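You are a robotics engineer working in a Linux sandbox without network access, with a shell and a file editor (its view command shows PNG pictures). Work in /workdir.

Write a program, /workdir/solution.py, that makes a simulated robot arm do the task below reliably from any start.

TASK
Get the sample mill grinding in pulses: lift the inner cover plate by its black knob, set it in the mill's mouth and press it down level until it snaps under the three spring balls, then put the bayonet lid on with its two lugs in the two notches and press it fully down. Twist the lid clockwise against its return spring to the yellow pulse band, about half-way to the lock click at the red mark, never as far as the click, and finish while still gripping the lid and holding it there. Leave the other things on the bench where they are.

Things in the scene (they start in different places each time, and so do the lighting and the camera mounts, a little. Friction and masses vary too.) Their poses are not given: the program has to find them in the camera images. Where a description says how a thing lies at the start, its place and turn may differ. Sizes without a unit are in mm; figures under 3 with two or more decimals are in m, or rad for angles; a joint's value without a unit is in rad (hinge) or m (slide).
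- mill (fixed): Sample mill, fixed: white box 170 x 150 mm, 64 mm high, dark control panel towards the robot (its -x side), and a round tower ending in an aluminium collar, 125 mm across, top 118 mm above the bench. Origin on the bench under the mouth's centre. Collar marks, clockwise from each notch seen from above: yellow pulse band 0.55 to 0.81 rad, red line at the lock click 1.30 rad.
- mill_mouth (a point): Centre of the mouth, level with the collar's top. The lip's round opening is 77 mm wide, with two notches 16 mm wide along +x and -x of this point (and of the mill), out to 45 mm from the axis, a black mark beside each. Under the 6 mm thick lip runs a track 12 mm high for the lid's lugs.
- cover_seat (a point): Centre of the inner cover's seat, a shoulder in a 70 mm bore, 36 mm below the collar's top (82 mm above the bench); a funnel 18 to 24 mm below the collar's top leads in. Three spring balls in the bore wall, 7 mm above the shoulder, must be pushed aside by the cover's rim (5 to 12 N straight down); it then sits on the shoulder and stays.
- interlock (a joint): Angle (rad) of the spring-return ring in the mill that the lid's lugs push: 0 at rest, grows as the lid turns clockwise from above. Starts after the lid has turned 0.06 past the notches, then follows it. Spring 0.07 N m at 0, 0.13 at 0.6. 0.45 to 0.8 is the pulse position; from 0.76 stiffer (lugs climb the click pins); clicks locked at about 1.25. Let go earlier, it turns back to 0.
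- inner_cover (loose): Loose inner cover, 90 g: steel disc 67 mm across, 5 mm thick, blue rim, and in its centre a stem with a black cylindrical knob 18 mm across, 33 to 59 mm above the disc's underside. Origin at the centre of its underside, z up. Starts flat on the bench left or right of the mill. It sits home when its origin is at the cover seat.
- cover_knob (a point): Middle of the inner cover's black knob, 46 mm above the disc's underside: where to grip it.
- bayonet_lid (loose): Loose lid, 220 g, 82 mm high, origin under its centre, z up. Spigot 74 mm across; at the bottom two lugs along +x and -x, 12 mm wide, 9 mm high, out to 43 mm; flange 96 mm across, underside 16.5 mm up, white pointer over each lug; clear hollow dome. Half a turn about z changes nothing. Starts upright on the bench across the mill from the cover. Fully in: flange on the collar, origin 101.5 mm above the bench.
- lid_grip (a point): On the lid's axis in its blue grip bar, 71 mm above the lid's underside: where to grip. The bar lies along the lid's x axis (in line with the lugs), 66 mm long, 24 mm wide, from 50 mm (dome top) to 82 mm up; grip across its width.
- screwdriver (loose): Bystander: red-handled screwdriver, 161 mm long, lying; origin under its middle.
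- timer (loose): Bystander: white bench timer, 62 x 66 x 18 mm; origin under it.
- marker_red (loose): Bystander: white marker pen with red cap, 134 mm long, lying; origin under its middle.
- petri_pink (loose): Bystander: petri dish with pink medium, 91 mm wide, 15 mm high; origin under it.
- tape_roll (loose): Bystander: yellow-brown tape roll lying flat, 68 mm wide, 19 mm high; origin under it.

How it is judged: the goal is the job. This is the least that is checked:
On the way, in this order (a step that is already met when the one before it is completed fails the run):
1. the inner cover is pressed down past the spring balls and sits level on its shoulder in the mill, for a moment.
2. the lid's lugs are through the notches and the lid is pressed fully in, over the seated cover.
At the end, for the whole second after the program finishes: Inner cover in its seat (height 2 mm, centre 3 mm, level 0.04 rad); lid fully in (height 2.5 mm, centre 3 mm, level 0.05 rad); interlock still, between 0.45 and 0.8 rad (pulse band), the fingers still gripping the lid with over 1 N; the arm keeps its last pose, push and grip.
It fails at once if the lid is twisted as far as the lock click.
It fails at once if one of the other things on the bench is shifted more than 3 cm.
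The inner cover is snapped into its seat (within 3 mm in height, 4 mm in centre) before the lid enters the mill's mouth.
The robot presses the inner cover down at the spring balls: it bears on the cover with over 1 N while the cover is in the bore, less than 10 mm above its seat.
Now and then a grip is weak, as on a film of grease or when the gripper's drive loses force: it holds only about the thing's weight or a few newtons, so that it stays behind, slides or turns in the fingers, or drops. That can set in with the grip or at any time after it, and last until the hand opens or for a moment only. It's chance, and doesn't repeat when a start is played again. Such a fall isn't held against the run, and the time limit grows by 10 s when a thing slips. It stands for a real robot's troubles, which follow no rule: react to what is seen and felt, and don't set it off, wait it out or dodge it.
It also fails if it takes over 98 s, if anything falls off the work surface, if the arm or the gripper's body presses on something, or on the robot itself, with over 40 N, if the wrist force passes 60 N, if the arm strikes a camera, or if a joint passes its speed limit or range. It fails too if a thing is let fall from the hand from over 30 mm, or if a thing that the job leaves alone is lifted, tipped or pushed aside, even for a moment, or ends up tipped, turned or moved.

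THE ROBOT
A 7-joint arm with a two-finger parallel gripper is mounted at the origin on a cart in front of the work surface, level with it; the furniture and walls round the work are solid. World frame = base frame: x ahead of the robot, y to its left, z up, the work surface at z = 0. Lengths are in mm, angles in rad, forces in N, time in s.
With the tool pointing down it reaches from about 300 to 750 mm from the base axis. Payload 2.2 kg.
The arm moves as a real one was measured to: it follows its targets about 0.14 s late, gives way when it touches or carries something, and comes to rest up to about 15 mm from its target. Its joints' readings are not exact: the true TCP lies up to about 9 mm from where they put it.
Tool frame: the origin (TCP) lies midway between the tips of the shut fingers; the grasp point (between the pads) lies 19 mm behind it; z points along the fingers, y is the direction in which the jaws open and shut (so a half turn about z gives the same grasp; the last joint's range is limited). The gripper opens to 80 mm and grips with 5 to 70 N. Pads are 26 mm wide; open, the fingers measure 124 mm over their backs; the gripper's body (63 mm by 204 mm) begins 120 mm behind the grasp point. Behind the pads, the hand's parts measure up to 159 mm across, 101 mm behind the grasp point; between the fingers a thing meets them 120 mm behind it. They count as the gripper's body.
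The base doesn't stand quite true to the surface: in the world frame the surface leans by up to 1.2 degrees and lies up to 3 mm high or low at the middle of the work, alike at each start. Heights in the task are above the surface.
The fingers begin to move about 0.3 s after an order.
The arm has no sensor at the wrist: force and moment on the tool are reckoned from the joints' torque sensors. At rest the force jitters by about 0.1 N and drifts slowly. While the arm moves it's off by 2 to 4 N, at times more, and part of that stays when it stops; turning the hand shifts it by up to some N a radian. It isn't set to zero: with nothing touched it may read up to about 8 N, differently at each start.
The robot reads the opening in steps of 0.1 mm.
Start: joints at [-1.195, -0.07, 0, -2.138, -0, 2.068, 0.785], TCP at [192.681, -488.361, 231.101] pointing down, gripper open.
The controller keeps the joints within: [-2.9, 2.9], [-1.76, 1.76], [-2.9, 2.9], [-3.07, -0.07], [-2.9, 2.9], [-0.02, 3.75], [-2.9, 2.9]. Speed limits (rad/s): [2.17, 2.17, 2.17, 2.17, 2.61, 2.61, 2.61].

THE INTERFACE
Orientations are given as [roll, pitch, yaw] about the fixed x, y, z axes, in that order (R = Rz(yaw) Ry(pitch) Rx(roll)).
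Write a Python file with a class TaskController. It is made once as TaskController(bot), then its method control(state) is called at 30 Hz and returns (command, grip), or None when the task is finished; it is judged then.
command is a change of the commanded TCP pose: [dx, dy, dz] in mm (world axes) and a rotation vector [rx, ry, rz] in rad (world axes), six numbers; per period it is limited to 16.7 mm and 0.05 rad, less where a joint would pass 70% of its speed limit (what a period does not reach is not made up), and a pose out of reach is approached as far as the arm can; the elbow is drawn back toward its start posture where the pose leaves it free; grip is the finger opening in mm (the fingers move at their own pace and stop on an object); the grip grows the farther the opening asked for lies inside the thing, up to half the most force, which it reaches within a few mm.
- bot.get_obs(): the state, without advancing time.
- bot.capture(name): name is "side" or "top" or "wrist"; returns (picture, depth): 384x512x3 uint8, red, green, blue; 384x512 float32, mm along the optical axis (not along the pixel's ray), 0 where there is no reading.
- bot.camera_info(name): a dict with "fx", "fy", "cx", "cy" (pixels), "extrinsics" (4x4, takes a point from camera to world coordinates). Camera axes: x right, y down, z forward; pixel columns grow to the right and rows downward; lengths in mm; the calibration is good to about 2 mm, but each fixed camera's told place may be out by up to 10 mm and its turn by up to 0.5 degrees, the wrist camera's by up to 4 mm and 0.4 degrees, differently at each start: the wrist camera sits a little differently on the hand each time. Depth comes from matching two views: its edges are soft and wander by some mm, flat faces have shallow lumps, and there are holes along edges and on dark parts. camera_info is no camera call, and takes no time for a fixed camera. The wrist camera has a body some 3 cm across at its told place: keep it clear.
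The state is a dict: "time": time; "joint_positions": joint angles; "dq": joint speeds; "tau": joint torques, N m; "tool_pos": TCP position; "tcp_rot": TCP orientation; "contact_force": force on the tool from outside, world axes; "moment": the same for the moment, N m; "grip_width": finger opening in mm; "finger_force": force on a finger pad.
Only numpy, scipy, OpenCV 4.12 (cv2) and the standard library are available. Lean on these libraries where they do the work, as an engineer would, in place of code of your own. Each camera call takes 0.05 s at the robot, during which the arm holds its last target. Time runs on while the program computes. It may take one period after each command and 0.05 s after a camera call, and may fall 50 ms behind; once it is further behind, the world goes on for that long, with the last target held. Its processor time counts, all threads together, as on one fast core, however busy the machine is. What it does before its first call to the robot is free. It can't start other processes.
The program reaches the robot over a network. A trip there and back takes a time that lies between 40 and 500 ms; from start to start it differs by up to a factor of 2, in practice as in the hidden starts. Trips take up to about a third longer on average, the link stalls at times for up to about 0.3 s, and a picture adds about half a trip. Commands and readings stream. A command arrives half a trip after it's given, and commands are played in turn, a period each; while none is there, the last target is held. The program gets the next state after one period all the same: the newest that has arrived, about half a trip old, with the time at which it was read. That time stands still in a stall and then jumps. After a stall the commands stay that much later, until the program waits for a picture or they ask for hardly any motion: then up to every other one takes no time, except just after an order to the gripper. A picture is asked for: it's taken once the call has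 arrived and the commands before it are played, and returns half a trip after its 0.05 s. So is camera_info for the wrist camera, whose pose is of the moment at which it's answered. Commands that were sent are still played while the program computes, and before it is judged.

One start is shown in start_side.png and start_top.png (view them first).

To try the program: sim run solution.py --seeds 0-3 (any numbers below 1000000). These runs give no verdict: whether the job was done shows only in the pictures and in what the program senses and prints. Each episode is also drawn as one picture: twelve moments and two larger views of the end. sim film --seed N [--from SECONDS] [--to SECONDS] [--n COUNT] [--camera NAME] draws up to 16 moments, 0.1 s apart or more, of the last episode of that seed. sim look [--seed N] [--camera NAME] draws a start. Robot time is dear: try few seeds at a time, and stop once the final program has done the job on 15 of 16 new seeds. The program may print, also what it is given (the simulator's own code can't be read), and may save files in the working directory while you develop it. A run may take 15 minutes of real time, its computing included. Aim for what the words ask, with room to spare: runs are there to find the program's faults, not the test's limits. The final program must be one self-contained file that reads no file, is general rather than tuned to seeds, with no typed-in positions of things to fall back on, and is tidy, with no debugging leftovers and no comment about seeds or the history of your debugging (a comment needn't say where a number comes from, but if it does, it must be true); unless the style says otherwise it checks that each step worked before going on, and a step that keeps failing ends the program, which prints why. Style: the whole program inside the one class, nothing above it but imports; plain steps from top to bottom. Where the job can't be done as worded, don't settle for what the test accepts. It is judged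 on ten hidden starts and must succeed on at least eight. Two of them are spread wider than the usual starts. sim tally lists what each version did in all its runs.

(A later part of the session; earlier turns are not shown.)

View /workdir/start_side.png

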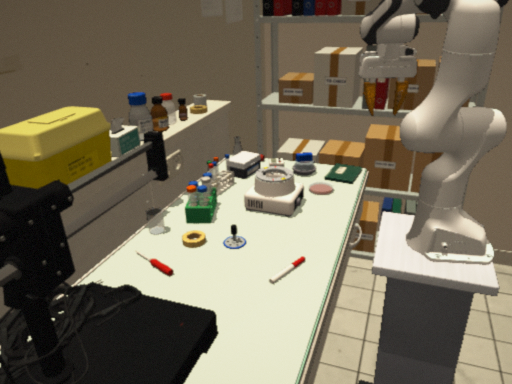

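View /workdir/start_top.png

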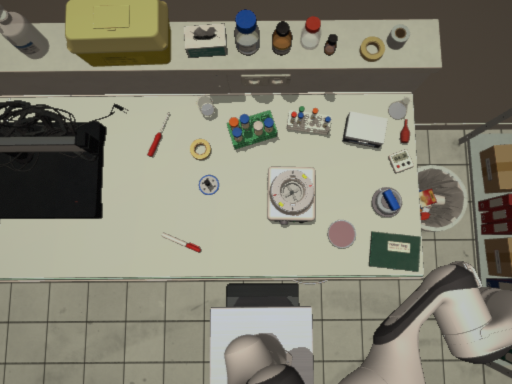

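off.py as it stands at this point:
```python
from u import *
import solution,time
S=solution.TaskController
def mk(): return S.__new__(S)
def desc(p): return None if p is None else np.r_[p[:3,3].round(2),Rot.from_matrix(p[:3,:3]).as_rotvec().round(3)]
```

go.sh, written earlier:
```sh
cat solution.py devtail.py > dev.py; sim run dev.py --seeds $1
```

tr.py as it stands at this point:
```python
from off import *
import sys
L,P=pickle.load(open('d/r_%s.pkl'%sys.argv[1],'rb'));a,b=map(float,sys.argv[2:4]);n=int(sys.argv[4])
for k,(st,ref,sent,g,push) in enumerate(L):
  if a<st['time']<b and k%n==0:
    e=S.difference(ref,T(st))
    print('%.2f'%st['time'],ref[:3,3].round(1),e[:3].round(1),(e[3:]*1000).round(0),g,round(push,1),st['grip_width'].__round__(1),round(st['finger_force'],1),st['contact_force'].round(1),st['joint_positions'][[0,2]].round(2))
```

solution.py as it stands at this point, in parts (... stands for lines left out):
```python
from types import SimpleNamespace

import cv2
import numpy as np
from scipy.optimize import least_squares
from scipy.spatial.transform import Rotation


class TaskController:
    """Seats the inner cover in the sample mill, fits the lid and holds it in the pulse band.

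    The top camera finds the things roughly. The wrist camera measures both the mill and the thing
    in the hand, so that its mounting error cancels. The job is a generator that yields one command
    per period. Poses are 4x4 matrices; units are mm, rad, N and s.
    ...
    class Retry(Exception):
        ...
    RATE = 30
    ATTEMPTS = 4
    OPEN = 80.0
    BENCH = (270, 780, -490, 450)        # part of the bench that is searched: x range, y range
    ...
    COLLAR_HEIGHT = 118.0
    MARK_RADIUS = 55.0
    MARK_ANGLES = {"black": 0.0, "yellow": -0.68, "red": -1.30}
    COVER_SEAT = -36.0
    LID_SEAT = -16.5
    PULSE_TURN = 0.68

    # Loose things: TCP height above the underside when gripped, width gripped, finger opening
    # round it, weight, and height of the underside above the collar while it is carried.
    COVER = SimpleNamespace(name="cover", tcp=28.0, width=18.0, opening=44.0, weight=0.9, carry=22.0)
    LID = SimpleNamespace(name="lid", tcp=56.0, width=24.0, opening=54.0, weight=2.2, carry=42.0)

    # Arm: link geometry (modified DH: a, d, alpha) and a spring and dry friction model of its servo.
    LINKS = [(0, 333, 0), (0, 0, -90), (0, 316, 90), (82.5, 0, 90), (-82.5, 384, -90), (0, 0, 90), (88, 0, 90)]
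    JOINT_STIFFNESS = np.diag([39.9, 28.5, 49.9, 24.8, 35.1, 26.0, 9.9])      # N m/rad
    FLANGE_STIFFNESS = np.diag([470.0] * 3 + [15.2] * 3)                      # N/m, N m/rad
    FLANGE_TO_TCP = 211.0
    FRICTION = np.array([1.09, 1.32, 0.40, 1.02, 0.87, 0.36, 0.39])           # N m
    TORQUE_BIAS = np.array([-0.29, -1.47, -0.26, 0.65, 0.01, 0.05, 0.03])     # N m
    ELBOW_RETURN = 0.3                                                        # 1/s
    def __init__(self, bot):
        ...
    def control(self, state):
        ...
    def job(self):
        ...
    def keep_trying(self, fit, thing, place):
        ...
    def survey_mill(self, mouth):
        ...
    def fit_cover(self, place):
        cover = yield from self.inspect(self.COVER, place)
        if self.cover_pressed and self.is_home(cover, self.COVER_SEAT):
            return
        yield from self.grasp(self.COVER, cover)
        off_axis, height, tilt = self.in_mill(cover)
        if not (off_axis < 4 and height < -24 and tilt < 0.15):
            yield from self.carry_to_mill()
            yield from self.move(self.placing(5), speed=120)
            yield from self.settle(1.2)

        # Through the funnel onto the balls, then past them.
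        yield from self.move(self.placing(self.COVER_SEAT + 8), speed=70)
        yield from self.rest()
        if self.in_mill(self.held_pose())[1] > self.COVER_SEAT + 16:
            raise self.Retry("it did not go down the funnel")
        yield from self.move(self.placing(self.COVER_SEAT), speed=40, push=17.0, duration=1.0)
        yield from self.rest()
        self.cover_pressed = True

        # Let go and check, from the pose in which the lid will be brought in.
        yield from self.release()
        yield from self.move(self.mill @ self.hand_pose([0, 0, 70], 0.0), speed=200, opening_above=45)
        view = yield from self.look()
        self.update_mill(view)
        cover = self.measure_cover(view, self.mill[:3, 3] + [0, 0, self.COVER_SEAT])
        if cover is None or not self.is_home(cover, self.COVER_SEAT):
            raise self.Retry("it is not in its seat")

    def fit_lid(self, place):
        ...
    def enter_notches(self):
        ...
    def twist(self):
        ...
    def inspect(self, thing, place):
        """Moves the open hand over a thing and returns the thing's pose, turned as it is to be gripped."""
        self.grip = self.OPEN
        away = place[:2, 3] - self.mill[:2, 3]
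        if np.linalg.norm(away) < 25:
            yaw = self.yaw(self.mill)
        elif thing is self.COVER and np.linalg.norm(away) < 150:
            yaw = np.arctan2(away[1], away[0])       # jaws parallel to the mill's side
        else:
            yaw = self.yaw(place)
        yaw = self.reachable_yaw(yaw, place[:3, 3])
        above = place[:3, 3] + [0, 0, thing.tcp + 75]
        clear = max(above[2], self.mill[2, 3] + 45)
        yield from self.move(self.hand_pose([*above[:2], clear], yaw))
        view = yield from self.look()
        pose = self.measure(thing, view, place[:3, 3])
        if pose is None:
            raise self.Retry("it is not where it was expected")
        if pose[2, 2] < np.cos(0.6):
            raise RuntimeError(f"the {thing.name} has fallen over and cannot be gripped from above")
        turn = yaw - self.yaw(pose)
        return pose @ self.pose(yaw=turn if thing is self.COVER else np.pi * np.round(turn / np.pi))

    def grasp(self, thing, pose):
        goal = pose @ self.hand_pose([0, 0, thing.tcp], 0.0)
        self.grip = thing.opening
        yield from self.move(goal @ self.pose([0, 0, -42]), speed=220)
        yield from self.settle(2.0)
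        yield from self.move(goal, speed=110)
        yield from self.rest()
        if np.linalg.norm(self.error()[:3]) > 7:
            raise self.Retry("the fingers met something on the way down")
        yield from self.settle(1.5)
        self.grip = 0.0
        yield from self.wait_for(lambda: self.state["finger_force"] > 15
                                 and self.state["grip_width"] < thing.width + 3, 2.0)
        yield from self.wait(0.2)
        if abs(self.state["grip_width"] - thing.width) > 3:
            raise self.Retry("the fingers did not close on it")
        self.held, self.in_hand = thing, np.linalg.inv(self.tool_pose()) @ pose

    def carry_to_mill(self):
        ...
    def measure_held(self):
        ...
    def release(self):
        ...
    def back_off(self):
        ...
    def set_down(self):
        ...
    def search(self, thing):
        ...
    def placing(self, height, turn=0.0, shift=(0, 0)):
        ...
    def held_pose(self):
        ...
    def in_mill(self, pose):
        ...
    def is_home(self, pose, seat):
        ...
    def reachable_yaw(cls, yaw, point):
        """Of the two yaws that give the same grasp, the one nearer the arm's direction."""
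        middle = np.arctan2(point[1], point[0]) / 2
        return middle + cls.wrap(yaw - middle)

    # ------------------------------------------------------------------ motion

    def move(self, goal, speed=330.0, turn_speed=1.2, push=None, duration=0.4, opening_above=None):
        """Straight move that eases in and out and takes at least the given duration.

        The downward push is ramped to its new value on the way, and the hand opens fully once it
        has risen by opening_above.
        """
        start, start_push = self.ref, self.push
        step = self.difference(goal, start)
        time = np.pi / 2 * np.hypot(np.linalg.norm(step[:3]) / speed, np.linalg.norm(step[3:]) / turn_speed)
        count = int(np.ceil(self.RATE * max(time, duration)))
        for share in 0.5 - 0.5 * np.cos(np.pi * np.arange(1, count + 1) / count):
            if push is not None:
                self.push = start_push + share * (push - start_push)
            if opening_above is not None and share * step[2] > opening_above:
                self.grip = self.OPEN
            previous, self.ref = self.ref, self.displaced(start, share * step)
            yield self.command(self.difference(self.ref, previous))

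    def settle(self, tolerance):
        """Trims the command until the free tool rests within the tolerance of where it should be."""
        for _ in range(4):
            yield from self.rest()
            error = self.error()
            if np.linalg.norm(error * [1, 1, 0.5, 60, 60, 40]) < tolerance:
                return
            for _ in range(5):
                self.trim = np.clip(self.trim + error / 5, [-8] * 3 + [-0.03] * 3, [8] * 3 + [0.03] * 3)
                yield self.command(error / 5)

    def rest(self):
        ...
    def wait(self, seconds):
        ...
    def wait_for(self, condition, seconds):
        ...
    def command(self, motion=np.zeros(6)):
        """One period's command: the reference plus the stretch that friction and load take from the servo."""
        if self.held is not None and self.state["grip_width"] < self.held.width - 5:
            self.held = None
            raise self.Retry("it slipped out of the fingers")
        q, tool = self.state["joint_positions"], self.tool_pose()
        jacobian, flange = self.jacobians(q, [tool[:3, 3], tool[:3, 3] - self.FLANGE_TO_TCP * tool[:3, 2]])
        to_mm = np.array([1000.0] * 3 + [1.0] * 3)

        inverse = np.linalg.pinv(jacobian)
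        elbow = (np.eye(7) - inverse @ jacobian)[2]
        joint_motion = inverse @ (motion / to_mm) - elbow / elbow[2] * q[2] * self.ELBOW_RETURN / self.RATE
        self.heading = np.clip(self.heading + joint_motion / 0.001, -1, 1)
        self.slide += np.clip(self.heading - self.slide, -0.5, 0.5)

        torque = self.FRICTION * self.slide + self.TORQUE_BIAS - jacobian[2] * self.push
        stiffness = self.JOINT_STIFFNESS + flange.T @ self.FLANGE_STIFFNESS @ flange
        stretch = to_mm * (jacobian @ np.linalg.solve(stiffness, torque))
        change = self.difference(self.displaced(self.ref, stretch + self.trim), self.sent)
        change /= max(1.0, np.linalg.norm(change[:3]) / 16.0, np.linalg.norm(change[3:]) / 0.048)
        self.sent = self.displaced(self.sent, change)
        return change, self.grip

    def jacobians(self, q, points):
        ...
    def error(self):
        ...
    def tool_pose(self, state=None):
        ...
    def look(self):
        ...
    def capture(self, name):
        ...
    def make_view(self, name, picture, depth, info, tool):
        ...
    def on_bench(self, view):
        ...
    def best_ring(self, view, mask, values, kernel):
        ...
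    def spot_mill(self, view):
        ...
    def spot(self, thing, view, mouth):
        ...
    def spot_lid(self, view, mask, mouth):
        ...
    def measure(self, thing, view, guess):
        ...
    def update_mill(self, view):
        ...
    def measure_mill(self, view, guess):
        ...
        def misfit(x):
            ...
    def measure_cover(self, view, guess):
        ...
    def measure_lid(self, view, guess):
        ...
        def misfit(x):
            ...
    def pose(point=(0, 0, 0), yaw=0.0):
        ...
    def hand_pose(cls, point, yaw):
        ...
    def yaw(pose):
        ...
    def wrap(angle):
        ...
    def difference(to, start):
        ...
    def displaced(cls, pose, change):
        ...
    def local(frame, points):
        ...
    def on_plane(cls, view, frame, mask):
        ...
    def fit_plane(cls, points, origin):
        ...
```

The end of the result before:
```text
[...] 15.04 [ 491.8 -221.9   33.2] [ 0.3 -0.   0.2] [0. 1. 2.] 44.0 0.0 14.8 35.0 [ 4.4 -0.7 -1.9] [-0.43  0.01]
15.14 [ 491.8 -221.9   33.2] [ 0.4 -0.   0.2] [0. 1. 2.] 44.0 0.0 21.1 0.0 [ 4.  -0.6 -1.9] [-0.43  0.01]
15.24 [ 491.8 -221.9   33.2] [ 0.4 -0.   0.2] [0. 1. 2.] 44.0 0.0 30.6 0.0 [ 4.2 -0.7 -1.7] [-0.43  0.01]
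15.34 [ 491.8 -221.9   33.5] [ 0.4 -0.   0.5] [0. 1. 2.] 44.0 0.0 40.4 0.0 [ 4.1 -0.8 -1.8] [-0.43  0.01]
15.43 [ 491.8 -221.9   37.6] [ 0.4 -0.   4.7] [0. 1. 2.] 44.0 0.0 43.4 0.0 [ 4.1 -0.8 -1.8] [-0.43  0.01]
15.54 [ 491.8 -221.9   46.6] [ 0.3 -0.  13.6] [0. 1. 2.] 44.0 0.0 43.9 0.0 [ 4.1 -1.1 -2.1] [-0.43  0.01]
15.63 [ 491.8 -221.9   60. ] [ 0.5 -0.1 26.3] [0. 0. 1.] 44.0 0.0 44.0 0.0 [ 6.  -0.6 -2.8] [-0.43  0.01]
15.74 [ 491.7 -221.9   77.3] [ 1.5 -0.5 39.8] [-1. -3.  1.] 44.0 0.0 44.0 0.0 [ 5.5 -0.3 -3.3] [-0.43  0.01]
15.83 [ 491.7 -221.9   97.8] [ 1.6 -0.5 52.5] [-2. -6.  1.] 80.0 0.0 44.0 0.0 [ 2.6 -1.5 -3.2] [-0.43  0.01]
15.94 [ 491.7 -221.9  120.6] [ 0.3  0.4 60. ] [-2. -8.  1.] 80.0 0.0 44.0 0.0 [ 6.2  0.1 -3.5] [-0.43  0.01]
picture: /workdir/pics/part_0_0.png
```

```bash
cd /workdir; cat > ed.py <<'E'
def sub(*pairs):
    s=open('/workdir/solution.py').read()
    for a,b in zip(pairs[::2],pairs[1::2]):
        assert s.count(a)==1,(s.count(a),a)
        s=s.replace(a,b)
    open('/workdir/solution.py','w').write(s)
E
python3 - <<'E'
from ed import sub
sub('import Rotation\n','import Rotation\nfrom scipy.special import betainc\n',
'''        time = np.pi / 2 * np.hypot(np.linalg.norm(step[:3]) / speed, np.linalg.norm(step[3:]) / turn_speed)
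        count = int(np.ceil(self.RATE * max(time, duration)))
        for share in 0.5 - 0.5 * np.cos(np.pi * np.arange(1, count + 1) / count):''',
'''        distance, angle = np.linalg.norm(step[:3]), np.linalg.norm(step[3:])
        time = max(2.0 * np.hypot(distance / speed, angle / turn_speed), 0.13 * np.sqrt(distance), duration)
        count = int(np.ceil(self.RATE * time))
        for share in betainc(2.2, 3.6, np.arange(1, count + 1) / count):''',
'speed=330.0, turn_speed=1.2','speed=380.0, turn_speed=1.35',
'''            for _ in range(5):
                self.trim = np.clip(self.trim + error / 5, [-8] * 3 + [-0.03] * 3, [8] * 3 + [0.03] * 3)
                yield self.command(error / 5)
''','''            # A joint that overshot comes back once its friction is reversed; one that stopped short needs more.
            jacobian = self.TO_MM[:, None] * self.jacobians(self.state["joint_positions"], [self.ref[:3, 3]])[0]
            missing = np.linalg.pinv(jacobian) @ error
            change = jacobian @ (missing * np.where(missing * self.slide > 0, 1.0, 0.3))
            for _ in range(6):
                self.trim = np.clip(self.trim + change / 6, -self.TRIM_LIMIT, self.TRIM_LIMIT)
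                yield self.command(error / 3)
''',
'''        to_mm = np.array([1000.0] * 3 + [1.0] * 3)
''','',
'motion / to_mm','motion / self.TO_MM','= to_mm *','= self.TO_MM *',
'''# 1/s
''','''# 1/s
    TRIM_LIMIT = np.array([8.0] * 3 + [0.03] * 3)
    TO_MM = np.array([1000.0] * 3 + [1.0] * 3)
''',
'width=18.0','width=15.0','width=24.0','width=21.5','width gripped,','opening read when gripped,',
'''        yield from self.settle(2.0)
''','''        yield from self.settle(3.0)
''',
'''        yield from self.rest()
        if np.linalg.norm(self.error()[:3]) > 7:
            raise self.Retry("the fingers met something on the way down")
        yield from self.settle(1.5)
''','''        yield from self.settle(2.5)
        if np.linalg.norm(self.error()[:3]) > 6:
            raise self.Retry("the fingers met something on the way down")
''',
'''        turn = yaw - self.yaw(pose)
''','''        if self.in_mill(pose)[2] < 0.06:
            pose[:3, :3] = (self.mill @ self.pose(yaw=self.yaw(pose) - self.yaw(self.mill)))[:3, :3]
        turn = yaw - self.yaw(pose)
''')
E
sed -i 's/t=s.state\[.time.\];yield from s.rest();e=s.error();yield from super().settle(tol);s.p(.settle.*$/t=s.state["time"];s.errs=[];yield from super().settle(tol);s.p("settle",*s.errs,round(s.state["time"]-t,1))/' devtail.py
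cat >> devtail.py <<'E'
    errs=[]
    def rest(s):
        yield from super().rest();s.errs.append((s.error()*[1,1,1,1000,1000,1000]).round(1))
E
sh go.sh 0
```

```text
seed 0: ran (46.42 s, 0.18 s of it while the program computed)
  peaks (forces smoothed over 0.04 s; joint_speed as a share of its limit): {'wrist_N': 16.85, 'joint_speed': 0.42}
  printed:
    key 3217_119
    4.1 mill [513.7   -92.3   122.5    -0.006  -0.013  -0.344]
    7.5 grasp cover [ 492.3   -222.2      5.2      0.004   -0.016   -1.72 ]
    9.3 settle [-1.2 -2.  -0.2  1.8 -0.1 -1.8] 0.4
    10.6 settle [ 0.9 -1.3  0.9  1.5 -0.3  0.2] 0.5
    11.6  gripped [ 1.    -0.9   27.2   -0.001 -0.002 -0.   ] 14.847000000000001 35.0
    16.0  in hand [-0.7    1.9   27.     0.005  0.004 -0.   ] in mill [-1.4   -3.    21.6    0.005 -0.005 -0.001] F [-6.  -1.1 -4.2] 14.847000000000001 35.0
    17.2 settle [ 1.1  0.2  1.   0.6 -0.3  0.6] 0.5
    20.0 release [ -2.4     0.3   -36.5    -0.002   0.004   0.001] [-8.1  2.2 12.6]
    22.9 mill [513.2   -91.5   122.6    -0.006  -0.015  -0.34 ]
    22.9 home? [  0.1    -0.2   -36.     -0.004   0.004   0.34 ] -36.0
    26.9 grasp lid [488.9   254.3     2.2    -0.016  -0.007   1.29 ]
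    29.0 settle [-1.3  0.9  0.6  0.6  0.1  1.4] 0.7
    30.3 settle [-0.8  1.7  1.2  1.1  0.4  1.8] 0.5
    31.5  gripped [ 0.8   -0.6   54.7    0.     0.    -0.001] 21.916999999999998 35.0
    37.4  in hand [ 0.4    1.4   54.3    0.002  0.     0.035] in mill [ 0.6   -1.9   41.4    0.004 -0.005 -0.036] F [-6.7 -0.2 -4.3] 21.916999999999998 35.0
    38.9  in hand [ 0.4    1.3   54.3    0.003 -0.001  0.036] in mill [-0.5    0.1    1.9    0.001  0.003 -0.001] F [-5.2 -0.  -4.3] 21.916999999999998 35.0
    39.8 settle [-0.  -0.1  0.9 -1.2 -1.   0.2] 0.5
    42.4  in hand [ 0.6    1.5   54.1   -0.001  0.003  0.038] in mill [ -2.7     0.3   -16.4    -0.003   0.002  -0.001] F [-8.7  0.6  5.7] 21.916999999999998 35.0
    42.4 home? [ -2.7     0.3   -16.4    -0.003   0.002  -0.001] -16.5
    44.9  in hand [ 0.8    1.6   54.2   -0.002  0.006  0.031] in mill [  0.2     1.9   -16.3    -0.003  -0.002  -0.664] F [-1.3  1.8 -0.3] 22.018 35.0
    44.9 home? [  0.2     1.9   -16.3    -0.003  -0.002  -0.664] -16.5
    Done at 44.9 s: the lid is held in the pulse band.
seed 0 drawn, picture: /workdir/pics/film_6_0.png
1 run
```

View /workdir/pics/film_6_0.png

```bash
cd /workdir; cat > pv.py <<'E'
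from off import *
import sys
L,P=pickle.load(open('d/r_%s.pkl'%sys.argv[1],'rb'))
im=[cv2.putText(p[1][...,::-1].copy(),'%d %.1f'%(k,p[5]),(5,20),0,.7,(0,0,255),2) for k,p in enumerate(P)]
im=im[int(sys.argv[2]):int(sys.argv[2])+12]
while len(im)%4: im.append(im[0]*0)
cv2.imwrite('m.png',np.vstack([np.hstack(im[k:k+4]) for k in range(0,len(im),4)]))
E
python3 pv.py 3217_119 2; python3 tr.py 3217_119 39 45 4
```

View /workdir/m.png

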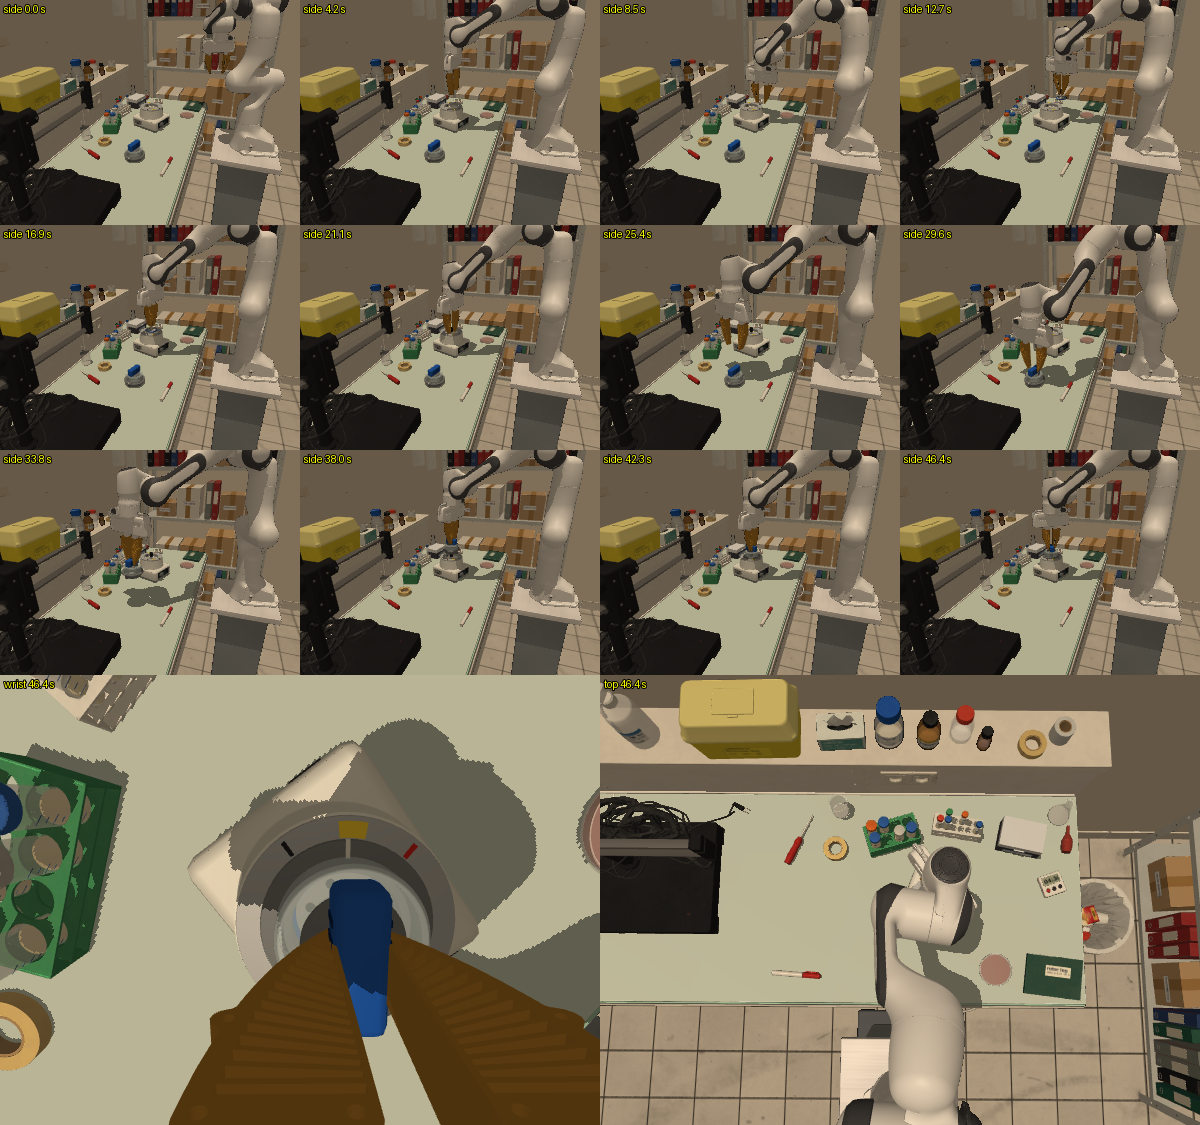

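```text
39.14 [512.4 -89.5 180.1] [ 0.4 -0.1  1.2] [-2. -2.  1.] 0.0 -2.2 21.9 35.0 [-5.3  0.3 -4.2] [-0.07 -0.09]
39.27 [512.4 -89.5 179.9] [ 0.2 -0.2  1. ] [-2. -2.  1.] 0.0 -2.2 21.9 35.0 [-5.4 -0.2 -4.2] [-0.08 -0.09]
39.41 [512.4 -89.5 179.9] [ 0.  -0.2  1. ] [-2. -1.  0.] 0.0 -2.2 21.9 35.0 [-5.4  0.4 -4.3] [-0.08 -0.09]
39.65 [512.4 -89.5 179.9] [-0.  -0.1  0.9] [-1. -1.  0.] 0.0 -2.2 21.9 35.0 [-5.7  0.5 -4.1] [-0.08 -0.08]
39.78 [512.4 -89.5 179.6] [-0.  -0.1  0.6] [-1. -1.  0.] 0.0 -2.2 21.9 35.0 [-5.6  0.4 -3.9] [-0.09 -0.08]
39.92 [512.4 -89.5 177.5] [-0.  -0.1 -1.5] [-1. -1.  0.] 0.0 -2.2 21.9 35.0 [-5.5  0.6 -3.9] [-0.09 -0.08]
40.05 [512.4 -89.6 174.3] [ 0.  -0.2 -4.4] [-1. -1. -0.] 0.0 -2.2 21.9 35.0 [-5.4  0.6 -4.5] [-0.09 -0.08]
40.18 [512.5 -89.6 171.4] [ 0.2 -0.2 -6.2] [-1.  0. -0.] 0.0 -2.2 21.9 35.0 [-5.9  0.6 -4.3] [-0.09 -0.08]
40.32 [512.5 -89.6 169.3] [ 0.2 -0.6 -6. ] [-1.  2.  0.] 0.0 -2.2 21.9 35.0 [-6.7  0.  -5. ] [-0.1  -0.07]
40.45 [512.5 -89.6 168.2] [ 0.4 -0.8 -3.9] [-1.  1. -0.] 0.0 -2.2 21.9 35.0 [-7.2  1.  -3.3] [-0.1  -0.07]
40.58 [512.5 -89.6 167.9] [ 0.5 -0.9 -1.4] [-1.  0. -0.] 0.0 -2.2 21.9 35.0 [-5.5  1.9 -4.3] [-0.1  -0.07]
40.72 [512.5 -89.6 167.9] [ 0.4 -0.9  0. ] [-2. -0.  0.] 0.0 -2.2 21.9 35.0 [-6.7  1.  -3.3] [-0.1  -0.07]
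40.85 [512.5 -89.6 167.9] [ 0.4 -0.8  0.3] [-2. -0.  0.] 0.0 -2.2 21.9 35.0 [-7.1  1.6 -3.9] [-0.1  -0.06]
41.08 [512.5 -89.6 167.9] [ 0.4 -0.8  0.3] [-2. -0.  0.] 0.0 -2.2 21.9 35.0 [-7.3  1.6 -3.7] [-0.11 -0.06]
41.22 [512.5 -89.6 167.4] [ 0.4 -0.8 -0.1] [-2. -0.  0.] 0.0 -1.6 21.9 35.0 [-7.1  1.5 -3.8] [-0.11 -0.06]
41.35 [512.6 -89.6 164.6] [ 0.4 -0.8 -3. ] [-2. -0.  0.] 0.0 1.8 21.9 35.0 [-6.8  1.6 -3.8] [-0.11 -0.06]
41.48 [512.6 -89.7 161.8] [ 1.  -1.  -4.5] [-2. -1.  0.] 0.0 5.3 21.9 35.0 [-7.4  1.8 -3.8] [-0.11 -0.06]
41.62 [512.6 -89.7 160.5] [ 2.5 -1.4  0.3] [-3. -6.  0.] 0.0 6.8 21.9 35.0 [-10.3   0.6  15.5] [-0.11 -0.05]
41.75 [512.6 -89.7 160.4] [ 2.2 -1.4  0.2] [-3. -5. -0.] 0.0 7.0 21.9 35.0 [-8.9  0.7  5.9] [-0.12 -0.05]
41.88 [512.6 -89.7 160.4] [ 2.2 -1.4  0.2] [-2. -5. -0.] 0.0 7.0 21.9 35.0 [-8.8  0.7  6. ] [-0.12 -0.05]
42.12 [512.6 -89.7 160.4] [ 2.2 -1.4  0.2] [-2. -5. -0.] 0.0 7.0 21.9 35.0 [-8.7  0.7  5.8] [-0.12 -0.05]
42.52 [512.6 -89.7 160.4] [ 2.2 -1.4  0.2] [-2. -5. -5.] 0.0 7.0 21.9 35.0 [-8.8  0.6  5.8] [-0.12 -0.05]
42.66 [512.7 -89.7 160.4] [ 2.3 -1.4  0.2] [ -1.  -5. -47.] 0.0 6.8 21.9 35.0 [-8.7  0.7  5.8] [-0.12 -0.05]
42.79 [512.8 -89.7 160.3] [ 2.2 -1.4  0.1] [  -0.   -5. -114.] 0.0 6.5 21.9 35.0 [-6.8  1.2  4.1] [-0.12 -0.04]
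42.92 [513.  -89.8 160.3] [ 2.1 -1.2  0. ] [   2.   -4. -166.] 0.0 6.0 21.9 35.0 [-6.3 -1.6  2.9] [-0.12 -0.04]
43.05 [513.1 -89.8 160.3] [ 2.  -1.8 -0. ] [   3.   -4. -202.] 0.0 5.6 22.0 35.0 [-4.7  0.5  2.8] [-0.12 -0.04]
43.19 [513.3 -89.9 160.2] [ 1.2 -2.3 -0.1] [   4.   -3. -204.] 0.0 5.1 22.0 35.0 [-4.8  3.3  1.6] [-0.12 -0.04]
43.33 [513.4 -89.9 160.2] [ 0.6 -2.3 -0.1] [   4.   -3. -191.] 0.0 4.8 22.0 35.0 [-3.4  2.8  2. ] [-0.13 -0.04]
43.46 [513.5 -90.  160.2] [ 0.2 -2.3 -0.2] [   4.   -2. -164.] 0.0 4.4 22.0 35.0 [-3.8  1.3  1.6] [-0.13 -0.04]
43.59 [513.6 -90.  160.1] [-0.1 -2.2 -0.2] [   4.   -2. -130.] 0.0 4.2 22.0 35.0 [-2.4  2.   1. ] [-0.13 -0.04]
43.73 [513.6 -90.  160.1] [-0.4 -2.1 -0.3] [  3.  -1. -93.] 0.0 4.1 22.0 35.0 [-3.1  3.3  1. ] [-0.13 -0.04]
43.86 [513.7 -90.  160.1] [-0.6 -1.9 -0.3] [  2.  -1. -60.] 0.0 4.0 22.0 35.0 [-1.4  2.7  0.1] [-0.13 -0.04]
43.88 [513.7 -90.  160.1] [-0.6 -1.9 -0.3] [  2.  -1. -61.] 0.0 4.0 22.0 35.0 [-0.4  2.1 -0.2] [-0.13 -0.04]
44.12 [513.7 -90.  160.1] [-0.7 -1.9 -0.3] [  1.  -0. -23.] 0.0 4.0 22.0 35.0 [-0.4  0.5  0.5] [-0.13 -0.04]
44.26 [513.7 -90.  160.1] [-0.7 -1.9 -0.3] [  0.  -0. -15.] 0.0 4.0 22.0 35.0 [-0.7  1.2  0.1] [-0.13 -0.04]
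44.39 [513.7 -90.  160.1] [-0.7 -1.9 -0.3] [  0.  -0. -11.] 0.0 4.0 22.0 35.0 [-1.3  1.5 -0.2] [-0.13 -0.04]
44.66 [513.7 -90.  160.1] [-0.7 -2.  -0.3] [ -0.  -0. -10.] 0.0 4.0 22.0 35.0 [-1.2  1.8 -0.3] [-0.13 -0.04]
```

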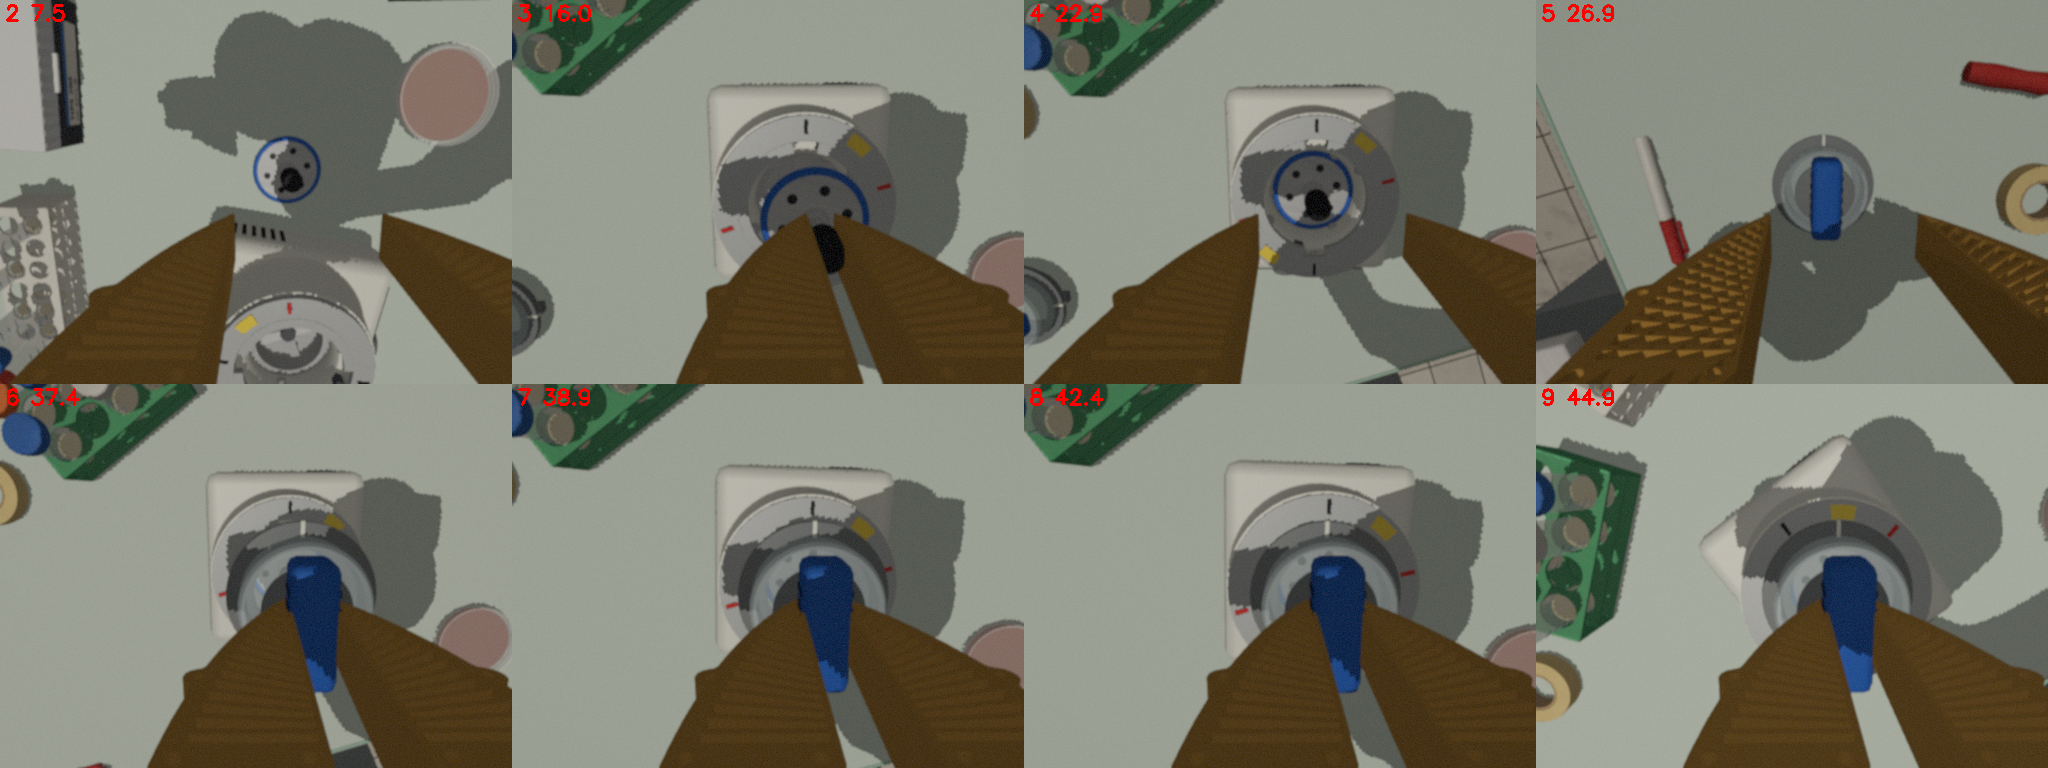

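```bash
cd /workdir; cat > a5.py <<'E'
from off import *
import sys
s=mk()
L,P=pickle.load(open('d/r_%s.pkl'%sys.argv[1],'rb'));o=[]
for k in map(int,sys.argv[2:]):
  p=P[k];v=s.make_view(*p[:5]);mill=p[6]
  lid=s.measure_lid(v,(v.tool@[0,0,55,1])[:3]);m=s.measure_mill(v,mill[:3,3])
  print(k,desc(np.linalg.inv(v.tool)@lid@np.diag([1,-1,-1,1])),desc(np.linalg.inv(mill)@lid),None if m is None else (desc(np.linalg.inv(mill)@m),desc(np.linalg.inv(m)@lid)))
  Z=4;im=p[1][...,::-1].copy();im=(255*(im/255)**.6).astype('u1');im=cv2.resize(im,None,fx=Z,fy=Z,interpolation=cv2.INTER_NEAREST)
  bar = (v.blueness > 0.1) & (v.blue > 0.4 * cv2.dilate(v.blue, np.ones((5, 5))))
  for c in cv2.findContours(bar.astype('u1'),0,1)[0]:
    for x,y in c[:,0]: im[y*Z+1:y*Z+3,x*Z+1:x*Z+3]=(0,255,255) if v.fingers[y,x] else (0,0,255)
  def dr(F,pts):
    q=s.local(np.linalg.inv(F)@v.camera,np.array(pts));q=q[:,:2]/q[:,2:]*v.info['fx']+[v.info['cx'],v.info['cy']]
    cv2.polylines(im,[((q+.5)*Z).astype('i4')],False,(0,255,0),1)
  a=np.linspace(0,6.29,90);dr(lid,np.c_[48*np.cos(a),48*np.sin(a),0*a+22.5]);dr(lid,[[-50,0,22.5],[-36,0,22.5]]);dr(lid,[[50,0,22.5],[36,0,22.5]])
  for z in(51,82):dr(lid,[[33,12,z],[33,-12,z],[-33,-12,z],[-33,12,z],[33,12,z]])
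  o.append(im[100*Z:320*Z,210*Z:390*Z])
cv2.imwrite('m.png',np.hstack(o))
E
python3 a5.py 3217_119 7 8 9
```

View /workdir/m.png

```text
7 [ 0.44   1.26  54.34   0.001  0.005 -3.105] [-0.54   0.1    1.95   0.004 -0.002  3.141] (array([ 0.25 ,  0.24 ,  0.31 , -0.004,  0.003,  0.005]), array([-0.8  , -0.15 ,  1.63 , -0.   , -0.008,  3.136]))
8 [ 0.56   1.53  54.05  -0.005 -0.001 -3.104] [ -2.73    0.34  -16.37    0.003   0.005   3.14 ] (array([-0.2  ,  0.31 ,  0.08 , -0.001,  0.002, -0.001]), array([ -2.49 ,   0.05 , -16.46 ,  -0.001,   0.003,   3.141]))
9 [ 0.79   1.58  54.18  -0.009 -0.004 -3.11 ] [  0.17    1.9   -16.35   -0.002   0.003   2.477] (array([-0.92 ,  1.87 ,  0.07 , -0.001, -0.004, -0.001]), array([  1.02 ,   0.04 , -16.43 ,   0.003,   0.004,   2.478]))
```

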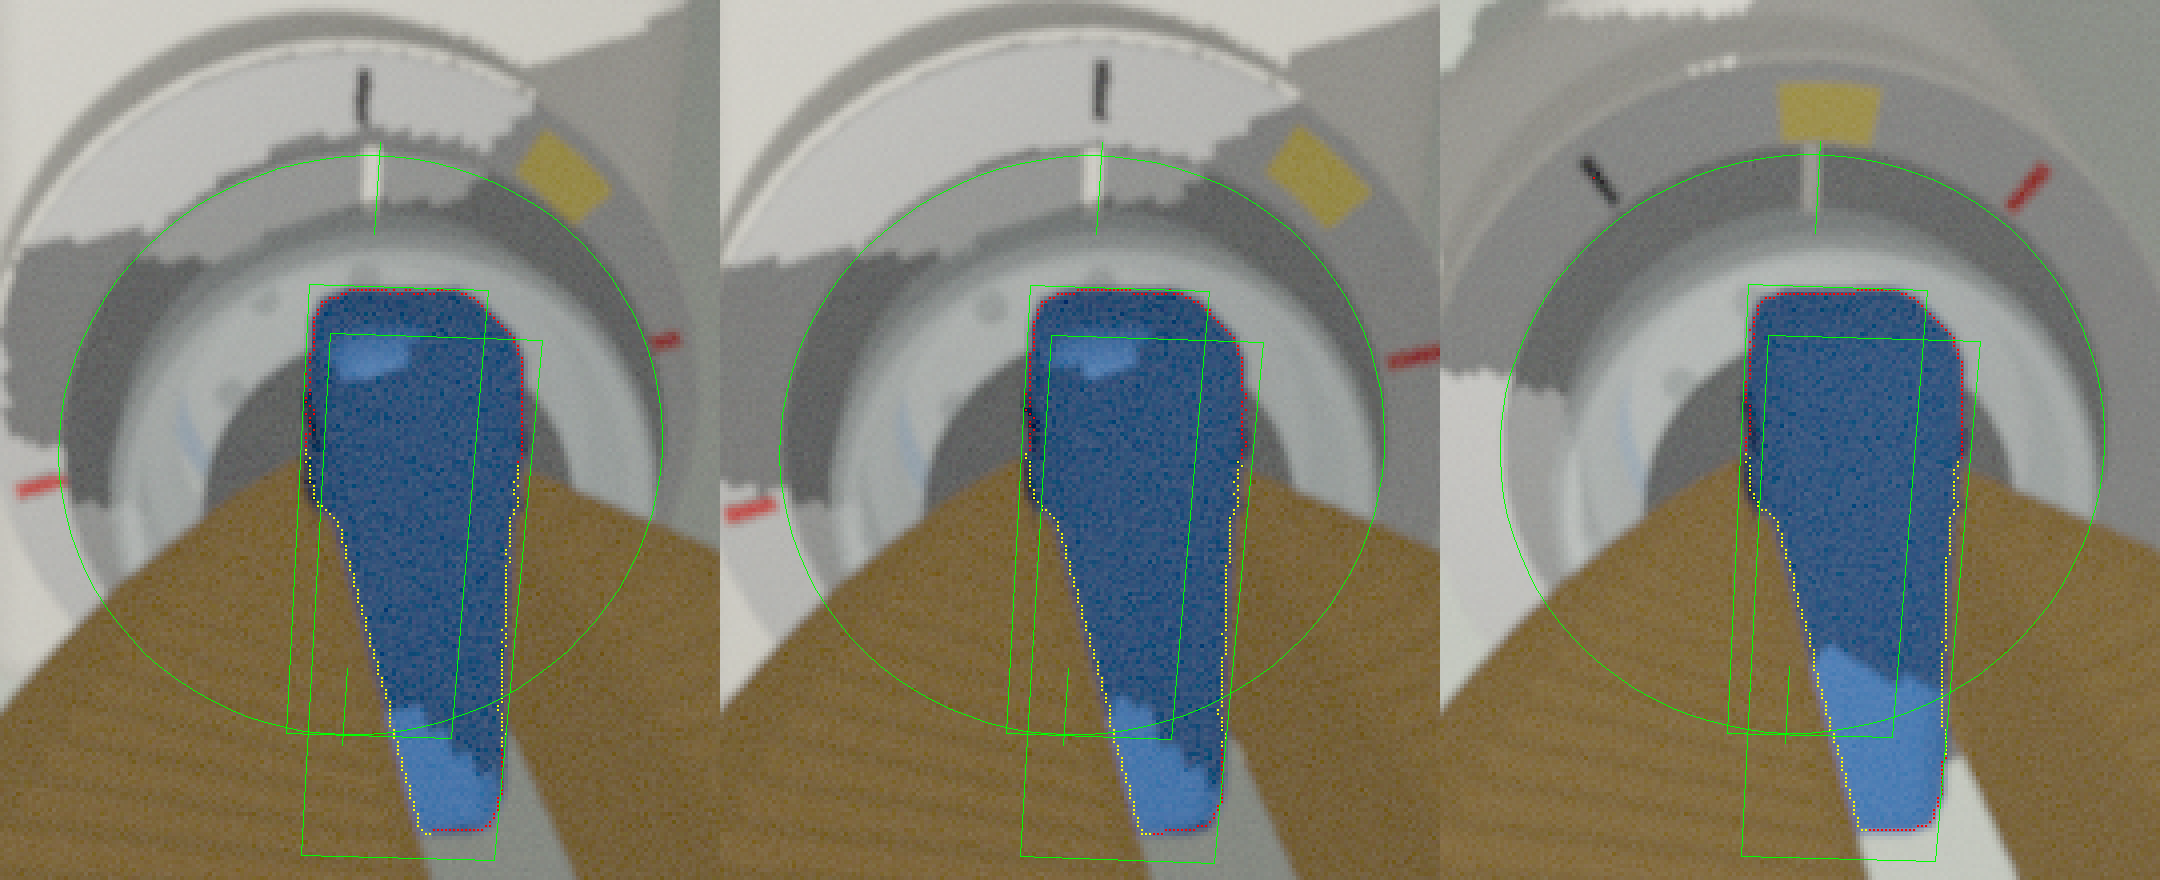

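```bash
cd /workdir; cat > a6.py <<'E'
from off import *
from scipy.optimize import least_squares
s=mk()
L,P=pickle.load(open('d/r_3217_119.pkl','rb'));V=[(s.make_view(*P[k][:5])) for k in (5,7,8,9)]
G=[np.array([488,254,2.])]+[(v.tool@[0,0,55,1])[:3] for v in V[1:]]
L,P=pickle.load(open('d/p1.pkl','rb'))
for tag,i,d,c,st in P[-2:]: V.append(s.make_view('wrist',i,d,c,T(st)));G.append(G[0])
D=[]
for v,g in zip(V,G):
  F=s.measure_lid(v,g)
  bar = (v.blueness > 0.1) & (v.blue > 0.4 * cv2.dilate(v.blue, np.ones((5, 5))))
  c=max(cv2.findContours(bar.astype('u1'),0,1)[0],key=len)[:,0];c=c[~v.fingers[c[:,1],c[:,0]]].astype(float);D.append((v,F,c))
v,F,c=D[-1];l=s.local(F,v.points[v.valid])
for y in range(-14,15,1):
  k=(abs(l[:,1]-y)<.5)&(abs(l[:,0])<24)&(l[:,2]>53)&(l[:,2]<90);print(y,k.sum(),np.median(l[k,2]).round(1) if k.any() else '',end=' | ')
print()
for x in list(range(-35,-22))+list(range(23,36)):
  k=(abs(l[:,0]-x)<.5)&(abs(l[:,1])<6)&(l[:,2]>53)&(l[:,2]<90);print(x,k.sum(),np.median(l[k,2]).round(1) if k.any() else '',end=' | ')
print()
def mis(x,v,F,c,m):
  r,rt,hl,hw,zb,gr=m;arc=np.linspace(0,np.pi/2,4)
  cs=np.array([[sx*(hl-r+(r-i)*np.cos(a)),sy*(hw-r+(r-i)*np.sin(a)),z] for sx in(-1,1) for sy in(-1,1) for a in arc for i,z in [(0,zb)]+[(rt*(1-np.cos(b)),82-rt+rt*np.sin(b)) for b in arc]])
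  q=s.local(np.linalg.inv(F@s.pose([x[0],x[1],0],x[2]/33))@v.camera,cs);px=q[:,:2]/q[:,2:]*v.info['fx']+[v.info['cx'],v.info['cy']]
  h=px[cv2.convexHull(px.astype('f4'),returnPoints=False)[:,0]];n=(np.roll(h,-1,0)-h)@[[0,-1],[1,0]];n/=np.linalg.norm(n,axis=1,keepdims=True)
  return (c@n.T-(h*n).sum(1)).max(1)+gr
for fixed in (0,1):
  def f(x):
    m=x[:6].copy()
    return np.concatenate([mis(x[6+3*k:9+3*k],*d,m) for k,d in enumerate(D)]+[(m[2:4]-[33,12])*(100 if fixed else .1)])
  r=least_squares(f,np.r_[6,4,33,12,51,.5,np.zeros(18)],loss='soft_l1',diff_step=None);print(r.x[:6],r.fun.std())
  for k,(v,F,c) in enumerate(D):
    x=r.x[6+3*k:9+3*k];F2=F@s.pose([x[0],x[1],0],x[2]/33);print(x,desc(np.linalg.inv(v.tool)@F2@np.diag([1,-1,-1,1])))
E
python3 a6.py
```

```text
-14 26 67.9 | -13 43 72.2 | -12 59 76.9 | -11 78 79.5 | -10 101 80.7 | -9 110 81.2 | -8 106 81.6 | -7 115 82.1 | -6 113 82.0 | -5 115 82.1 | -4 118 82.1 | -3 115 82.1 | -2 117 82.1 | -1 116 82.2 | 0 117 82.1 | 1 115 82.1 | 2 119 82.2 | 3 113 82.1 | 4 116 82.1 | 5 113 82.0 | 6 117 82.0 | 7 117 81.8 | 8 113 81.5 | 9 118 81.1 | 10 114 80.1 | 11 120 77.7 | 12 125 66.9 | 13 66 55.7 | 14 12 53.4 | 
-35 1 72.3 | -34 1 73.3 | -33 3 77.3 | -32 11 78.5 | -31 3 79.5 | -30 14 81.3 | -29 22 82.1 | -28 22 81.9 | -27 29 81.9 | -26 26 81.8 | -25 29 82.1 | -24 27 82.0 | -23 29 81.9 | 23 33 82.0 | 24 27 82.4 | 25 33 82.4 | 26 31 82.2 | 27 33 82.2 | 28 31 81.8 | 29 37 81.4 | 30 34 80.6 | 31 37 79.9 | 32 115 72.3 | 33 38 65.4 | 34 0  | 35 0  | 
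[ 5.979  7.647 33.646 12.751 53.457  1.659] 0.4310598970459122
[-1.241 -0.471 -0.417] [ -6.99    1.37  165.55   -0.012  -0.005   0.006]
[-0.16   1.084  1.149] [ 0.56   2.35  54.34   0.001  0.005 -3.14 ]
[-0.282  1.056  1.166] [ 0.81   2.6   54.05  -0.005 -0.001 -3.139]
[-0.191  1.097  1.1  ] [ 0.94   2.68  54.18   0.009  0.004  3.14 ]
[-1.061 -0.433 -0.318] [ -1.93    7.2   174.9    -0.013  -0.011  -0.094]
[-1.441 -0.463 -0.318] [ -1.81    8.13  111.16   -0.03   -0.001  -0.095]
[ 5.694  3.031 32.994 12.01  60.328  0.984] 0.4590194011464768
[-0.004 -0.121 -0.386] [ -5.76    1.01  165.56   -0.012  -0.005   0.005]
[-1.73   0.277  1.251] [ 2.15   1.6   54.34  -0.001 -0.005  3.14 ]
[-1.866  0.25   1.262] [ 2.42   1.85  54.05   0.005  0.001  3.141]
[-1.8    0.318  1.197] [ 2.58   1.95  54.17   0.009  0.004  3.137]
[ 0.042 -0.121 -0.291] [ -0.86    6.78  174.92   -0.013  -0.011  -0.095]
[-0.036 -0.144 -0.298] [ -0.45    7.67  111.18   -0.03   -0.001  -0.095]
```

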